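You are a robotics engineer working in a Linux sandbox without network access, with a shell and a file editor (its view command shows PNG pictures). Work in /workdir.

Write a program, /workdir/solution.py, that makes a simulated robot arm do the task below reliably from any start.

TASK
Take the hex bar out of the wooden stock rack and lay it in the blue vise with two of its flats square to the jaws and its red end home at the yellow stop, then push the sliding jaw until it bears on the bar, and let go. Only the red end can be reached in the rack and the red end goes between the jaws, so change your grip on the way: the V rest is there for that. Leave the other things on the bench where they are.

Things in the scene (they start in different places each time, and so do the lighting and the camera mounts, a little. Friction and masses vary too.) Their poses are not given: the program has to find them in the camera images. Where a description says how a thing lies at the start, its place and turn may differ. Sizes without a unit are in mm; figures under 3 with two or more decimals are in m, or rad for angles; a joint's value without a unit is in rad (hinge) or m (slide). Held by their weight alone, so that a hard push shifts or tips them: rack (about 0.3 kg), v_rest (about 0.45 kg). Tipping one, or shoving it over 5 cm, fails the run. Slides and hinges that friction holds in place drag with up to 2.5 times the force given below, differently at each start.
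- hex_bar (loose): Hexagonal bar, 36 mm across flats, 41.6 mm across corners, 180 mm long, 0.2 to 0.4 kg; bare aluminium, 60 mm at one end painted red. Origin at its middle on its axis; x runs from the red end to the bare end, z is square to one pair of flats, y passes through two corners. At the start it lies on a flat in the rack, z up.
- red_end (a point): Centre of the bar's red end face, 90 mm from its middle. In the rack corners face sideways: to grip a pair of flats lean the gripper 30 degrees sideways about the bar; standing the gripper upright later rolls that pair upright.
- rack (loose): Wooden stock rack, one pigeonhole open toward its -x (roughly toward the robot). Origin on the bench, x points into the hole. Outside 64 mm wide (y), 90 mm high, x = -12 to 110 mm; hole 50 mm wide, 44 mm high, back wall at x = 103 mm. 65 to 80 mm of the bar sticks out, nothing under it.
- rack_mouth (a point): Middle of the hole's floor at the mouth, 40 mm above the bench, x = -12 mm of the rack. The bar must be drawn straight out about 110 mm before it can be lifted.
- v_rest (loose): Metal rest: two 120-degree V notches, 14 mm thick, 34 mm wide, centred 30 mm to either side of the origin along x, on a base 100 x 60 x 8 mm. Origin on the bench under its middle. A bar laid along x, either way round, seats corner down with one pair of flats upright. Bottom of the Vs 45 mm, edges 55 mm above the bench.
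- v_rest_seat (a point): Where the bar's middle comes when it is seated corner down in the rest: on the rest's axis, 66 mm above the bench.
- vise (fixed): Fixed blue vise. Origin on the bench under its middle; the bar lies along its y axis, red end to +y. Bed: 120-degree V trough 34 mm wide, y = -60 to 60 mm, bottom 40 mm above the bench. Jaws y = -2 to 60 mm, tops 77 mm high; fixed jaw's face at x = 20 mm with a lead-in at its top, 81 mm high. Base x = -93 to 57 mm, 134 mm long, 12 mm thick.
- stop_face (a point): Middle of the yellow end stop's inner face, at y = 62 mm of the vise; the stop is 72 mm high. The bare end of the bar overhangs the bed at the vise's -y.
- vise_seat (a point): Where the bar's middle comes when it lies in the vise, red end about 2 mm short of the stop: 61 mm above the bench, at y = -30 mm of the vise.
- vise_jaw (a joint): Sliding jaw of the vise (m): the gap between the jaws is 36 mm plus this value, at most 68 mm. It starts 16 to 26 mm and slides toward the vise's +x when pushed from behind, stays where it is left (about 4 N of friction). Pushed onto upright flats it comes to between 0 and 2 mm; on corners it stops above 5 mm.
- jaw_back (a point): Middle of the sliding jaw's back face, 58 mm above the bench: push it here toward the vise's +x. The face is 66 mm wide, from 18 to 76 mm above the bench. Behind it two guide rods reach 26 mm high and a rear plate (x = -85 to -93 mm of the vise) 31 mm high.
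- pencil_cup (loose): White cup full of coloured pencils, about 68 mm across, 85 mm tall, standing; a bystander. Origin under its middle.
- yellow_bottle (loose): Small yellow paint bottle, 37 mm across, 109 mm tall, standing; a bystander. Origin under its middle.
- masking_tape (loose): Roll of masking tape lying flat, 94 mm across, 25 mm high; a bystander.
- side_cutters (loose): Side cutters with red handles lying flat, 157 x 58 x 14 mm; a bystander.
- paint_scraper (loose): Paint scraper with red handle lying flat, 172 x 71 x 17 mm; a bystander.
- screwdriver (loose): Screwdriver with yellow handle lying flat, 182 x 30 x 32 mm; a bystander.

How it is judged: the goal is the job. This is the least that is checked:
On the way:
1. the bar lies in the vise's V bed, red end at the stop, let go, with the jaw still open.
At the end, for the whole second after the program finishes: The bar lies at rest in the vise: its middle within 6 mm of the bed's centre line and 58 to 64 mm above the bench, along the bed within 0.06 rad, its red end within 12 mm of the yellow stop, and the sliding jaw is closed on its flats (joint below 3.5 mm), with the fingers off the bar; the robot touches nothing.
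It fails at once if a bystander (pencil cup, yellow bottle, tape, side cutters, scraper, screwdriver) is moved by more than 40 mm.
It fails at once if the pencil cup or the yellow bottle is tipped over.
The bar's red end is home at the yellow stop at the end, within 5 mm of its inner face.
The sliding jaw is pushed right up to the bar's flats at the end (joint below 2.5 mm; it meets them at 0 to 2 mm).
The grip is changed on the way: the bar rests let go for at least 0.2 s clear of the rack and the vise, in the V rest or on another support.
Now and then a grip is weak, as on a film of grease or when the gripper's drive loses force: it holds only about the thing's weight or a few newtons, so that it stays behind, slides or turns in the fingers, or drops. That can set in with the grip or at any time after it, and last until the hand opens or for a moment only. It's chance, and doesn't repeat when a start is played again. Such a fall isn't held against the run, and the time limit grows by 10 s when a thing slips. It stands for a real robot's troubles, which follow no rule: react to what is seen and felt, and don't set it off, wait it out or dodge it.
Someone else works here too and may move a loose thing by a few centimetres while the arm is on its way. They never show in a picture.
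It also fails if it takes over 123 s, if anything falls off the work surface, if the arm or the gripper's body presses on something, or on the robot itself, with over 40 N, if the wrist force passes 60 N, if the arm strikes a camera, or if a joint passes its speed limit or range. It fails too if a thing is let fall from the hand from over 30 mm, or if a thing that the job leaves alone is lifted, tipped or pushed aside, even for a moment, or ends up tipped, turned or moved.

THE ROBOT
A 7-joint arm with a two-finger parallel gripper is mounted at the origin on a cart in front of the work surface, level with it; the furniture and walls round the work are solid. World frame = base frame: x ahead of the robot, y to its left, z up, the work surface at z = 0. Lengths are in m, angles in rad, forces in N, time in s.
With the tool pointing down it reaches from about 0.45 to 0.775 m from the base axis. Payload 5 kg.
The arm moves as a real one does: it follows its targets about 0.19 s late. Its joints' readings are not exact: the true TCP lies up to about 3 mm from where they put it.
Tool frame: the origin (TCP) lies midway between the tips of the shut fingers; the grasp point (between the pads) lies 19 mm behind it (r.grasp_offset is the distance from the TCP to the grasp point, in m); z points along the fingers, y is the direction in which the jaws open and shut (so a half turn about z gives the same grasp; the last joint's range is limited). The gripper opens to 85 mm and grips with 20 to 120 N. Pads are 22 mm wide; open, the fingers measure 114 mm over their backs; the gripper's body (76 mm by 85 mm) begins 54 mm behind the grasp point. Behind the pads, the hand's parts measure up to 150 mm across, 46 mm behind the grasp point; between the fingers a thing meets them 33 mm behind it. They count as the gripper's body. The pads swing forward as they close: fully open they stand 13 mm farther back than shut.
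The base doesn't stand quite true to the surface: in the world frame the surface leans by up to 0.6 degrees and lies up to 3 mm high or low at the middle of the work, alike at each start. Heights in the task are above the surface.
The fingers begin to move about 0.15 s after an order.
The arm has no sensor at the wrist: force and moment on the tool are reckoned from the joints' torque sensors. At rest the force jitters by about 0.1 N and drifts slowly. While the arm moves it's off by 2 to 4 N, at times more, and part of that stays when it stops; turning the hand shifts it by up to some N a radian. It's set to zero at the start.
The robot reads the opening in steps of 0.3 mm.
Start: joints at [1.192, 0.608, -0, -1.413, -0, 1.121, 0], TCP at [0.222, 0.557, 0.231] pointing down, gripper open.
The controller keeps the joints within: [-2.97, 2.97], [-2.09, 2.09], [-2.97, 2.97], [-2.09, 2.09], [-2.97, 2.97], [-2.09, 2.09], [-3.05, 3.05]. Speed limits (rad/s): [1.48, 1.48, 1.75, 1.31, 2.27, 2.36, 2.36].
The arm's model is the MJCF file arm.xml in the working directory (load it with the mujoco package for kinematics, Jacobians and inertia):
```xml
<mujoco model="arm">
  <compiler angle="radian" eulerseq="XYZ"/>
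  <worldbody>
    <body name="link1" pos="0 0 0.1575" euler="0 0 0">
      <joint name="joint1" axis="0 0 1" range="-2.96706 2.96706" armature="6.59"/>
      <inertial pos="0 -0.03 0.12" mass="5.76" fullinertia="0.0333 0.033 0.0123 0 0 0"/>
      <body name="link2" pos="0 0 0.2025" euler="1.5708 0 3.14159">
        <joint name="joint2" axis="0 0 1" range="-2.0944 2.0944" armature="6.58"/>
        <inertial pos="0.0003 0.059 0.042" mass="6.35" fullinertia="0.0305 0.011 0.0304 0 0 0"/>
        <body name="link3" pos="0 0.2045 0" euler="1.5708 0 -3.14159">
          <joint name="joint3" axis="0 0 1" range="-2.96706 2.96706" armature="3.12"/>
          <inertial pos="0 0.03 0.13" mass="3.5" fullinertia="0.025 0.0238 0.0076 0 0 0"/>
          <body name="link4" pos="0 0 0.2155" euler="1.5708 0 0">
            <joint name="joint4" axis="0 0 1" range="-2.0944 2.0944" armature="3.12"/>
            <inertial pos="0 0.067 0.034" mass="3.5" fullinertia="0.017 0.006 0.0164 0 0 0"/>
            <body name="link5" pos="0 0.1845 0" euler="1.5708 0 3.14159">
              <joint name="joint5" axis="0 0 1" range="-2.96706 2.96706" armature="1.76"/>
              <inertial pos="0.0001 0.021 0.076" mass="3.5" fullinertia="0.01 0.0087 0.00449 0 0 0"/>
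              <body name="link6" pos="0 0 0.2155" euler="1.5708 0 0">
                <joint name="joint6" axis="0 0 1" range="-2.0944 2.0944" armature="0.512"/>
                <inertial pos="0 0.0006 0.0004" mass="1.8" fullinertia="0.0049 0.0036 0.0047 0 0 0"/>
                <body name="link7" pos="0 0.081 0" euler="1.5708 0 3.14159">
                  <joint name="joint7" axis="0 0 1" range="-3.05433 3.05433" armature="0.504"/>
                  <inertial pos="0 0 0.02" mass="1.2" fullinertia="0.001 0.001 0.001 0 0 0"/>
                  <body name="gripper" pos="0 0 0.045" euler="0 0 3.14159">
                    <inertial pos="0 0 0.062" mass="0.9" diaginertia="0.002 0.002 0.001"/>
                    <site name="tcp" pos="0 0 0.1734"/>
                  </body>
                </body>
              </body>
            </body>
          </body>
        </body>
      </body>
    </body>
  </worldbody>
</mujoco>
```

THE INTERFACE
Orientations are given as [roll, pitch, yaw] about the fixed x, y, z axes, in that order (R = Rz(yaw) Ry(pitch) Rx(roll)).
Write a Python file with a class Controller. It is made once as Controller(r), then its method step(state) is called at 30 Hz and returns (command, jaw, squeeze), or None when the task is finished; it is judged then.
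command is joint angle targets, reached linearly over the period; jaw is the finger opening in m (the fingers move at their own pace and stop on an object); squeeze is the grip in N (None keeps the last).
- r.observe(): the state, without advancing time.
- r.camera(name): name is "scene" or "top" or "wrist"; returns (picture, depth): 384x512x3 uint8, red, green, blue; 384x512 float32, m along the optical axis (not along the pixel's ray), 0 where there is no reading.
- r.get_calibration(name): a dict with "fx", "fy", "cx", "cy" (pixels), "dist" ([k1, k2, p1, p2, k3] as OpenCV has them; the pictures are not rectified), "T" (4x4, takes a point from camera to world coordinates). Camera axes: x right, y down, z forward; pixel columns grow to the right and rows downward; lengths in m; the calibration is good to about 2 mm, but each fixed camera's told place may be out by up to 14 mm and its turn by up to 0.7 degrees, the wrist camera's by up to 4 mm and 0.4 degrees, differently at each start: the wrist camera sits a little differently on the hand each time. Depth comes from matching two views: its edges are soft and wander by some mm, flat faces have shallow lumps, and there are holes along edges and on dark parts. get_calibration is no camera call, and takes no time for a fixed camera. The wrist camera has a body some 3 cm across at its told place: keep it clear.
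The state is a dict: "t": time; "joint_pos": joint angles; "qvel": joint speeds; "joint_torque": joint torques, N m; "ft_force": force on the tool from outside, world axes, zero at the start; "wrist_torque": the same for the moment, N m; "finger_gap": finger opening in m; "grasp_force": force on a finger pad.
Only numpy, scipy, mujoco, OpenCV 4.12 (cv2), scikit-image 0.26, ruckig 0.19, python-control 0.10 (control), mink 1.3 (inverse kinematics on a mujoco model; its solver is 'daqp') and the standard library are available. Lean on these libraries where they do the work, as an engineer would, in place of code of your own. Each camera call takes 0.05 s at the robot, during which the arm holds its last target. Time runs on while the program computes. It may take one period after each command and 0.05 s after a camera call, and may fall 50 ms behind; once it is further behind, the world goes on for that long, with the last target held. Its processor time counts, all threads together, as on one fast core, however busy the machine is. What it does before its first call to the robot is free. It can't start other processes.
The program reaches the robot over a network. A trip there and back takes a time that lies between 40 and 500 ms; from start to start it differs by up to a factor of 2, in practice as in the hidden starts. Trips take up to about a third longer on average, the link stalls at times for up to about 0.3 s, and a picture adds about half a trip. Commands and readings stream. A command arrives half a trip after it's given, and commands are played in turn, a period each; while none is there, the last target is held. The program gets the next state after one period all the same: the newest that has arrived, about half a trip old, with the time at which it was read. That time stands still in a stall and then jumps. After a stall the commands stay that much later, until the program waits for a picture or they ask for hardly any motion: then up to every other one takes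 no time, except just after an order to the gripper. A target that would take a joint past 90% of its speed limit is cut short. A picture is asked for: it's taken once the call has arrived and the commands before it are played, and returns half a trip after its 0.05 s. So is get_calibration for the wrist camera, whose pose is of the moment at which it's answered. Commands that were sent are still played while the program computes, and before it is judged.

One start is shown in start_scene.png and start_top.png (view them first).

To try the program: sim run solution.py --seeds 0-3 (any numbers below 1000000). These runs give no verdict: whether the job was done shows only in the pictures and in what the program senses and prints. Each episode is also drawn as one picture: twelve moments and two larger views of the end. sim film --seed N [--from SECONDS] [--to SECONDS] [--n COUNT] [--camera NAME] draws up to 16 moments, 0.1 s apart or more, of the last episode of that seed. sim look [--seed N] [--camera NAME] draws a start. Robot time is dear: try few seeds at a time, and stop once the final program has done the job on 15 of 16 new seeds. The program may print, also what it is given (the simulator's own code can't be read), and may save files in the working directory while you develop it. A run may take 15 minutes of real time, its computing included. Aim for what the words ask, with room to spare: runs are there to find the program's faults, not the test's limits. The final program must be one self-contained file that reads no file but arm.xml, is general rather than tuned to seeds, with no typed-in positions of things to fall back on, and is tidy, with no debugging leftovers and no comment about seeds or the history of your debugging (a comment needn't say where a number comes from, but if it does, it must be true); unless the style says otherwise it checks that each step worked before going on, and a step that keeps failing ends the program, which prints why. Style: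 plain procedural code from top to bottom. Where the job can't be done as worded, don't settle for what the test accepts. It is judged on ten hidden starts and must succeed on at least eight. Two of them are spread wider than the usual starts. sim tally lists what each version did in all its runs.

View /workdir/start_scene.png

View /workdir/start_top.png

```bash
cd /workdir; ls -la; sim --help; nproc; python -V
```

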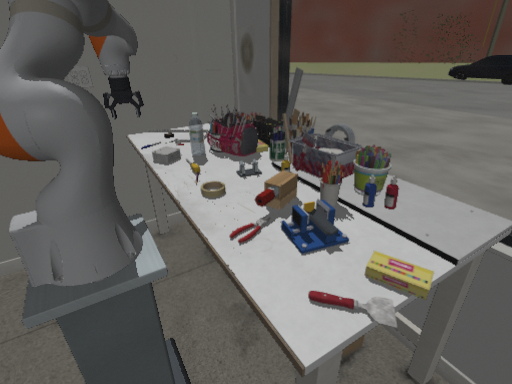

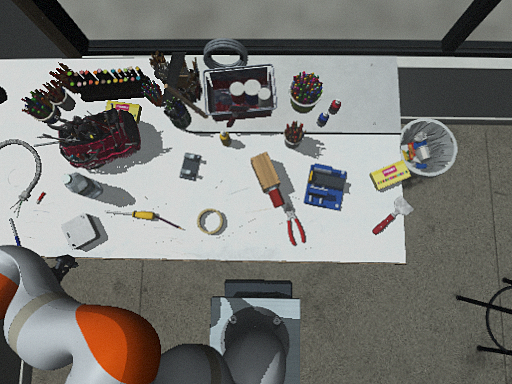

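```text
total 636
drwxr-xr-x  3 agent agent   4096 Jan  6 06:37 .
drwxr-xr-x 23 root  root    4096 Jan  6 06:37 ..
-rw-r--r--  1 agent agent   2247 Jan  1  1970 arm.xml
drwxr-xr-x  2 agent agent   4096 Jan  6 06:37 pics
-rw-r--r--  1 agent agent 256627 Jan  1  1970 start_scene.png
-rw-r--r--  1 agent agent 374181 Jan  1  1970 start_top.png
usage: sim [-h] {run,look,film,tally} ...

positional arguments:
  {run,look,film,tally}

options:
  -h, --help            show this help message and exit
4
Python 3.13.15
```

```bash
cd /workdir; for c in run look film tally; do sim $c --help; done; ls pics; sim look --seed 1 --camera wrist; sim look --seed 1 --camera top;  sim look --seed 2 --camera top; ls pics; pip list 2>/dev/null
```

```text
usage: sim run [-h] [--seeds SEEDS] [--film] program

positional arguments:
  program

options:
  -h, --help     show this help message and exit
  --seeds SEEDS
  --film
usage: sim look [-h] [--seed SEED] [--camera CAMERA]

options:
  -h, --help       show this help message and exit
  --seed SEED
  --camera CAMERA
usage: sim film [-h] [--seed SEED] [--from START] [--to STOP] [--n N]
                [--camera CAMERA]

options:
  -h, --help       show this help message and exit
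  --seed SEED
  --from START
  --to STOP
  --n N
  --camera CAMERA
usage: sim tally [-h] [program]

positional arguments:
  program

options:
  -h, --help  show this help message and exit
picture: /workdir/pics/look_1.png
picture: /workdir/pics/look_2.png
picture: /workdir/pics/look_3.png
look_1.png
look_2.png
look_3.png
```

```bash
cd /workdir; for s in 3 4 5 6 7 8; do sim look --seed $s --camera top; done; python -c "
import cv2,numpy as np
ims=[cv2.imread(f'pics/look_{i}.png') for i in range(2,10)]
print(ims[0].shape)
ims=[cv2.resize(i[90:290,110:430],None,fx=2,fy=2,interpolation=cv2.INTER_CUBIC) for i in ims]
cv2.imwrite('m.png',np.vstack([np.hstack(ims[k:k+2]) for k in range(0,8,2)]))"
```

View /workdir/pics/look_1.png

View /workdir/m.png

```text
picture: /workdir/pics/look_4.png
picture: /workdir/pics/look_5.png
picture: /workdir/pics/look_6.png
picture: /workdir/pics/look_7.png
picture: /workdir/pics/look_8.png
picture: /workdir/pics/look_9.png
(384, 512, 3)
```

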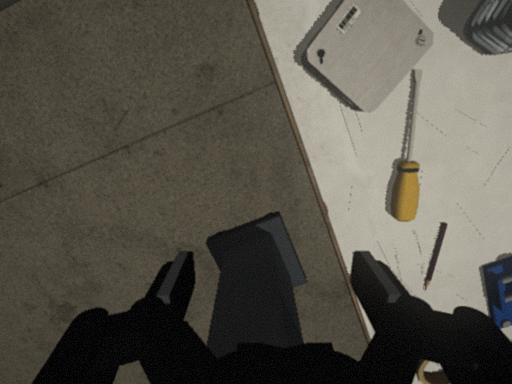

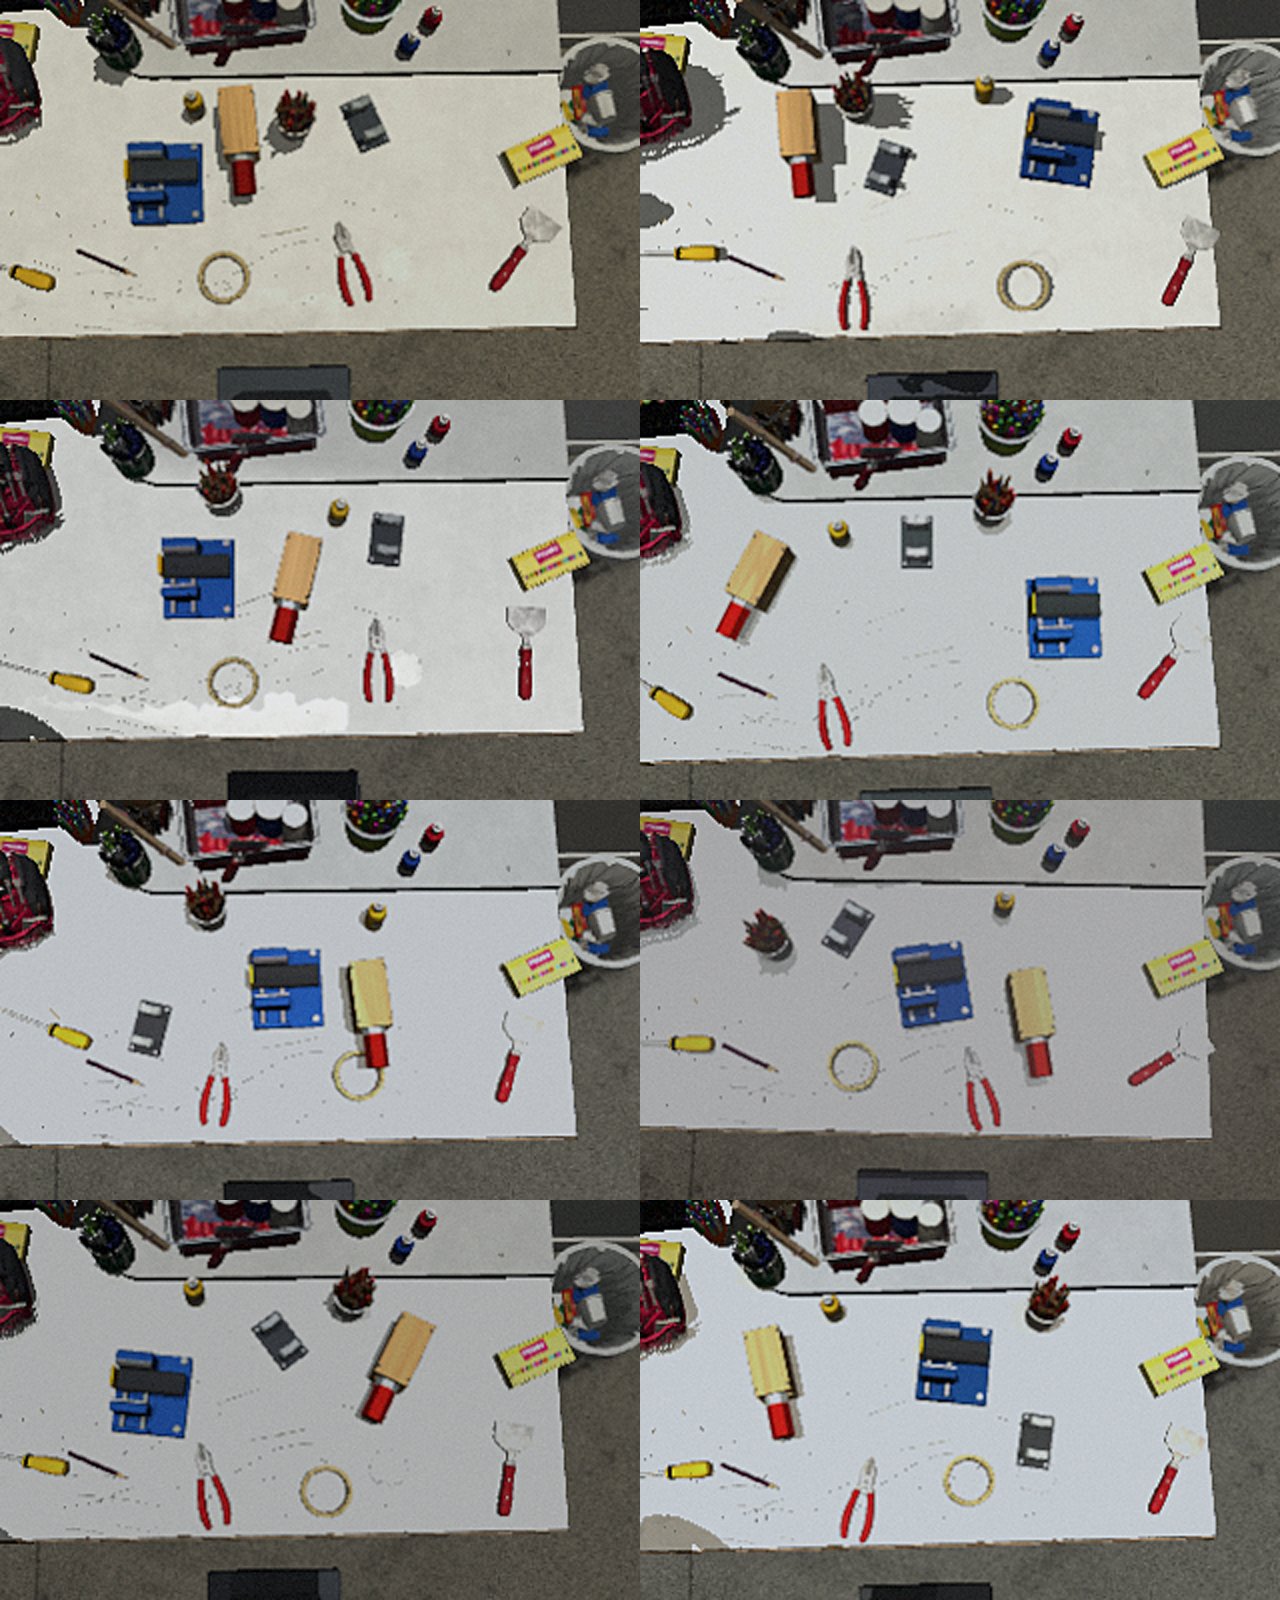

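```bash
cd /workdir; mkdir -p d; cat > probe.py <<'E'
import numpy as np, pickle, time, os
class Controller:
    def __init__(s,r):
        s.r=r; s.n=0
    def step(s,st):
        r=s.r
        if s.n==0:
            out={'st':st}
            print(st, r.grasp_offset, [a for a in dir(r) if a[0]!='_'])
            for c in ['top','scene','wrist']:
                out[c]=(r.camera(c),r.get_calibration(c)); print(c,out[c][1],r.observe()['t'])
            pickle.dump(out,open('/workdir/d/p_%d.pkl'%len(os.listdir('/workdir/d')),'wb'))
        s.n+=1
        if s.n>4: return None
        print(st['t'])
        return st['joint_pos'],0.085,None
E
sim run probe.py --seeds 1-2; ls d
```

```text
seed 1: ran (2.95 s)
  peaks (forces smoothed over 0.04 s; joint_speed as a share of its limit): {'wrist_N': 0.03, 'joint_speed': 0.0}
  printed:
    {'t': 0.0, 'joint_pos': array([ 1.19200614e+00,  6.07816111e-01,  6.53045393e-06, -1.41322346e+00,
            9.84102292e-06,  1.12061773e+00, -1.47041063e-05]), 'qvel': array([-1.54180321e-03, -6.15115048e-05,  1.97927490e-03,  1.41984731e-03,
            7.59307289e-04,  1.18248915e-03,  7.78789412e-04]), 'joint_torque': array([-5.40541328e-01, -5.84233266e+01, -7.49905150e-01,  2.38028097e+01,
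           -6.52834162e-01,  2.36937422e-02,  7.45707857e-03]), 'ft_force': array([0., 0., 0.]), 'wrist_torque': array([ 0.00317492, -0.00726408,  0.00214915]), 'grasp_force': 0.0, 'finger_gap': 0.08556} 0.0187 ['Unreachable', 'camera', 'get_calibration', 'grasp_offset', 'observe']
    top {'fx': 370.40391035727947, 'fy': 370.40391035727947, 'cx': 253.97449970923878, 'cy': 192.97053161863496, 'dist': array([-0.030691,  0.      ,  0.      ,  0.      ,  0.      ]), 'T': array([[-0.01888575, -0.99131639,  0.1301351 ,  0.32248538],
           [-0.99978351,  0.01986119,  0.00620175, -0.00700281],
           [-0.00873254, -0.1299898 , -0.99147688,  1.35820972],
           [ 0.        ,  0.        ,  0.        ,  1.        ]])} 0.2833
    scene {'fx': 285.4051507581788, 'fy': 285.4051507581788, 'cx': 254.71001343081903, 'cy': 190.08165570624854, 'dist': array([0.00453822, 0.        , 0.        , 0.        , 0.        ]), 'T': array([[ 0.85972719, -0.21806028,  0.46186457,  0.0933804 ],
           [-0.51059062, -0.34409588,  0.78796906, -0.76627808],
           [-0.01289906, -0.91326214, -0.40716811,  0.45842374],
           [ 0.        ,  0.        ,  0.        ,  1.        ]])} 0.675
    wrist {'fx': 276.08352721514615, 'fy': 276.08352721514615, 'cx': 255.93525123662917, 'cy': 192.79290797140888, 'dist': array([-0.0157408,  0.       ,  0.       ,  0.       ,  0.       ]), 'T': array([[ 9.29546023e-01, -3.48368272e-01, -1.20763148e-01,
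             2.43418273e-01],
           [-3.68706103e-01, -8.78287075e-01, -3.04413574e-01,
             6.39943850e-01],
           [-1.66814804e-05,  3.27492537e-01, -9.44853765e-01,
             3.73853794e-01],
           [ 0.00000000e+00,  0.00000000e+00,  0.00000000e+00,
             1.00000000e+00]])} 1.2833
    0.0
    1.3083
    1.35
    1.375
seed 2: ran (3.99 s)
  peaks (forces smoothed over 0.04 s; joint_speed as a share of its limit): {'wrist_N': 0.03, 'joint_speed': 0.0}
  printed:
    {'t': 0.0, 'joint_pos': array([ 1.19205329e+00,  6.07817310e-01,  2.90588323e-05, -1.41319186e+00,
           -2.82682387e-05,  1.12064583e+00,  8.63973785e-06]), 'qvel': array([ 0.00086204,  0.00058779,  0.00119747, -0.00117438,  0.00055841,
            0.00035213,  0.00027575]), 'joint_torque': array([-5.41795735e-01, -5.84308801e+01, -7.62204491e-01,  2.37929238e+01,
           -6.57910214e-01,  2.10916248e-02, -1.31536323e-03]), 'ft_force': array([0., 0., 0.]), 'wrist_torque': array([ 0.00079959,  0.00417153, -0.00227197]), 'grasp_force': 0.0, 'finger_gap': 0.08556} 0.0187 ['Unreachable', 'camera', 'get_calibration', 'grasp_offset', 'observe']
    top {'fx': 370.40391035727947, 'fy': 370.40391035727947, 'cx': 253.97449970923878, 'cy': 192.97053161863496, 'dist': array([-0.030691,  0.      ,  0.      ,  0.      ,  0.      ]), 'T': array([[-0.03044917, -0.98768463,  0.15346633,  0.31602559],
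           [-0.99939127,  0.03269936,  0.01215916, -0.01864164],
           [-0.01702766, -0.15300267, -0.98807907,  1.39597344],
           [ 0.        ,  0.        ,  0.        ,  1.        ]])} 0.4417
    scene {'fx': 285.4051507581788, 'fy': 285.4051507581788, 'cx': 254.71001343081903, 'cy': 190.08165570624854, 'dist': array([0.00453822, 0.        , 0.        , 0.        , 0.        ]), 'T': array([[ 0.86323312, -0.215248  ,  0.45661459,  0.06655825],
           [-0.5047379 , -0.35322902,  0.78769849, -0.78089724],
           [-0.008261  , -0.91043811, -0.41356282,  0.46414653],
           [ 0.        ,  0.        ,  0.        ,  1.        ]])} 1.1083
    wrist {'fx': 276.08352721514615, 'fy': 276.08352721514615, 'cx': 255.93525123662917, 'cy': 192.79290797140888, 'dist': array([-0.0157408,  0.       ,  0.       ,  0.       ,  0.       ]), 'T': array([[ 9.29546048e-01, -3.48368150e-01, -1.20763310e-01,
             2.43418875e-01],
           [-3.68706041e-01, -8.78287107e-01, -3.04413555e-01,
             6.39949023e-01],
           [-1.68712757e-05,  3.27492579e-01, -9.44853751e-01,
             3.73847605e-01],
           [ 0.00000000e+00,  0.00000000e+00,  0.00000000e+00,
             1.00000000e+00]])} 2.1417
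    0.0
    2.175
    2.2083
    2.2333
seed 1 drawn, picture: /workdir/pics/film_2_1.png
seed 2 drawn, picture: /workdir/pics/film_2_2.png
2 run
p_0.pkl
p_1.pkl
```

```bash
cd /workdir; cat > an.py <<'E'
import numpy as np,pickle,cv2,mujoco
np.set_printoptions(precision=4,suppress=True)
m=mujoco.MjModel.from_xml_path('arm.xml');d=mujoco.MjData(m)
def fk(q):
    d.qpos[:]=q;mujoco.mj_kinematics(m,d);T=np.eye(4);T[:3,3]=d.site_xpos[0];T[:3,:3]=d.site_xmat[0].reshape(3,3);return T
def cloud(dep,c,T=None):
    T=c['T'] if T is None else T
    K=np.array([[c['fx'],0,c['cx']],[0,c['fy'],c['cy']],[0,0,1]])
    u,v=np.meshgrid(np.arange(512.),np.arange(384.))
    n=cv2.undistortPoints(np.stack([u,v],-1).reshape(-1,1,2),K,c['dist']).reshape(384,512,2)
    P=np.dstack([n*dep[...,None],dep]);return P@T[:3,:3].T+T[:3,3]
def cm(z,lo,hi,ok):
    im=cv2.applyColorMap(np.uint8(np.clip((z-lo)/(hi-lo),0,1)*255),cv2.COLORMAP_TURBO);im[~ok]=0;return im
if __name__=='__main__':
  rows=[]
  for i in range(2):
    o=pickle.load(open(f'd/p_{i}.pkl','rb'))
    T=fk(o['st']['joint_pos']);print(T);print(np.linalg.inv(T)@o['wrist'][1]['T'])
    row=[]
    for c in ['top','scene','wrist']:
        (im,dep),cal=o[c];P=cloud(dep,cal);z=cm(P[...,2],-.02,.12,dep>0)
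        if c=='top': z=cv2.resize(z[80:272,130:386],None,fx=2,fy=2,interpolation=0)
        row.append(z)
    rows.append(np.hstack(row))
  cv2.imwrite('m.png',np.vstack(rows))
E
python an.py
```

View /workdir/m.png

View /workdir/pics/film_2_1.png

```text
[[ 0.3698  0.9291 -0.      0.2219]
 [ 0.9291 -0.3698 -0.0001  0.5574]
 [-0.0001 -0.     -1.      0.2313]
 [ 0.      0.      0.      1.    ]]
[[ 0.0012 -0.9449 -0.3274  0.0846]
 [ 1.      0.0011  0.0004 -0.0105]
 [ 0.     -0.3274  0.9449 -0.1426]
 [ 0.      0.      0.      1.    ]]
[[ 0.3697  0.9291 -0.      0.2218]
 [ 0.9291 -0.3697 -0.0001  0.5575]
 [-0.0001  0.     -1.      0.2313]
 [ 0.      0.      0.      1.    ]]
[[ 0.0011 -0.9449 -0.3274  0.0846]
 [ 1.      0.001   0.0003 -0.0104]
 [ 0.     -0.3274  0.9449 -0.1425]
 [ 0.      0.      0.      1.    ]]
```

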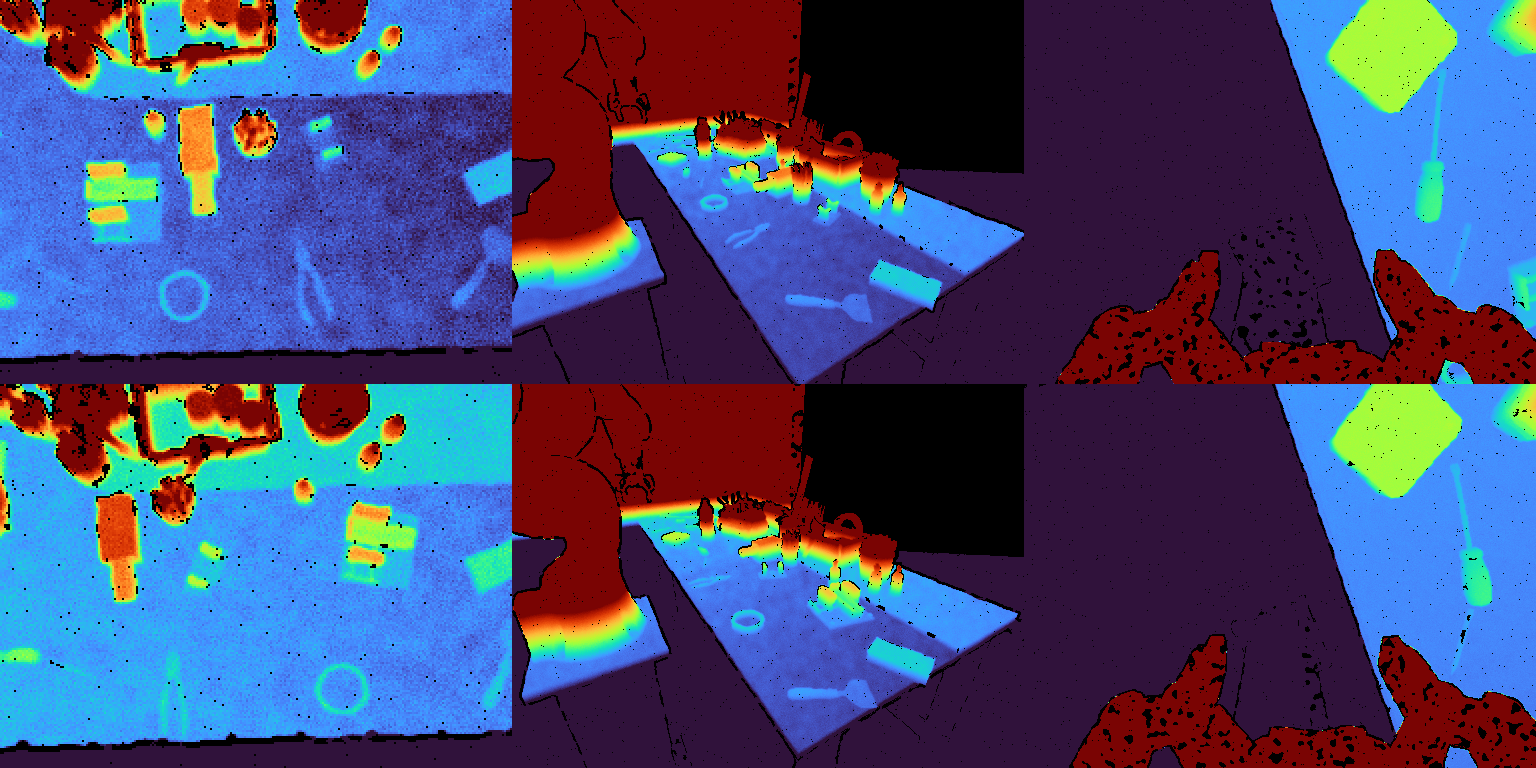

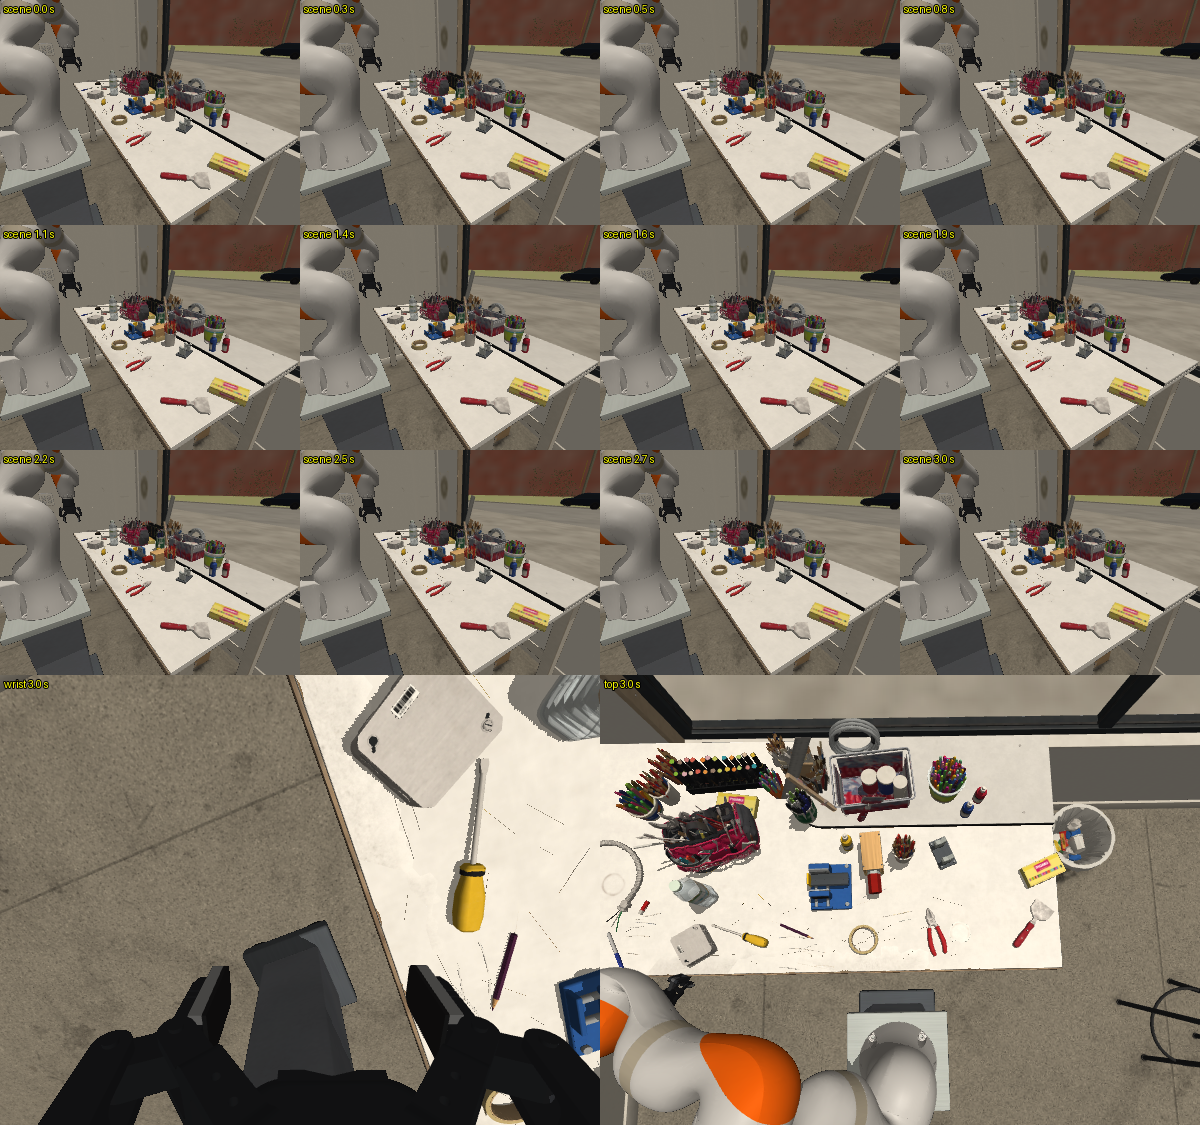

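```bash
cd /workdir; cat > an2.py <<'E'
from an import *
rows=[]
for i in range(2):
    o=pickle.load(open(f'd/p_{i}.pkl','rb'))
    (im,dep),cal=o['top'];P=cloud(dep,cal)
    for name,(u,v) in ([('vise',(120,190)),('red',(202,200)),('rack',(197,140)),('rest',(326,138)),('cup',(255,130))] if i==0 else [('vise',(380,534-384)),('red',(125,585-384)),('rack',(117,528-384)),('rest',(205,566-384))]):
        print(i,name,P[80+v//2,130+u//2])
E
python an2.py; python -c "
import mink,inspect;print(inspect.signature(mink.solve_ik));print(inspect.signature(mink.FrameTask.__init__));print(inspect.signature(mink.PostureTask.__init__));print(inspect.signature(mink.ConfigurationLimit.__init__))"
```

```text
0 vise [0.5656 0.2315 0.0408]
0 red [0.5404 0.0816 0.0633]
0 rack [0.6443 0.0897 0.0843]
0 rest [ 0.6653 -0.1486 -0.0038]
0 cup [ 0.6511 -0.0128  0.1188]
1 vise [ 0.6611 -0.2533  0.0464]
1 red [0.5745 0.22   0.0848]
1 rack [0.6766 0.2324 0.0947]
1 rest [0.6183 0.0796 0.0138]
(configuration: mink.configuration.Configuration, tasks: Sequence[mink.tasks.task.BaseTask], dt: float, solver: str, damping: float = 1e-12, safety_break: bool = False, limits: Optional[Sequence[mink.limits.limit.Limit]] = None, constraints: Optional[Sequence[mink.tasks.task.Task]] = None, **kwargs) -> numpy.ndarray
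(self, frame_name: 'str | int', frame_type: 'str', position_cost: 'npt.ArrayLike', orientation_cost: 'npt.ArrayLike', gain: 'float' = 1.0, lm_damping: 'float' = 0.0)
(self, model: 'mujoco.MjModel', cost: 'npt.ArrayLike', gain: 'float' = 1.0, lm_damping: 'float' = 0.0)
(self, model: mujoco._structs.MjModel, gain: float = 0.95, min_distance_from_limits: float = 0.0)
```

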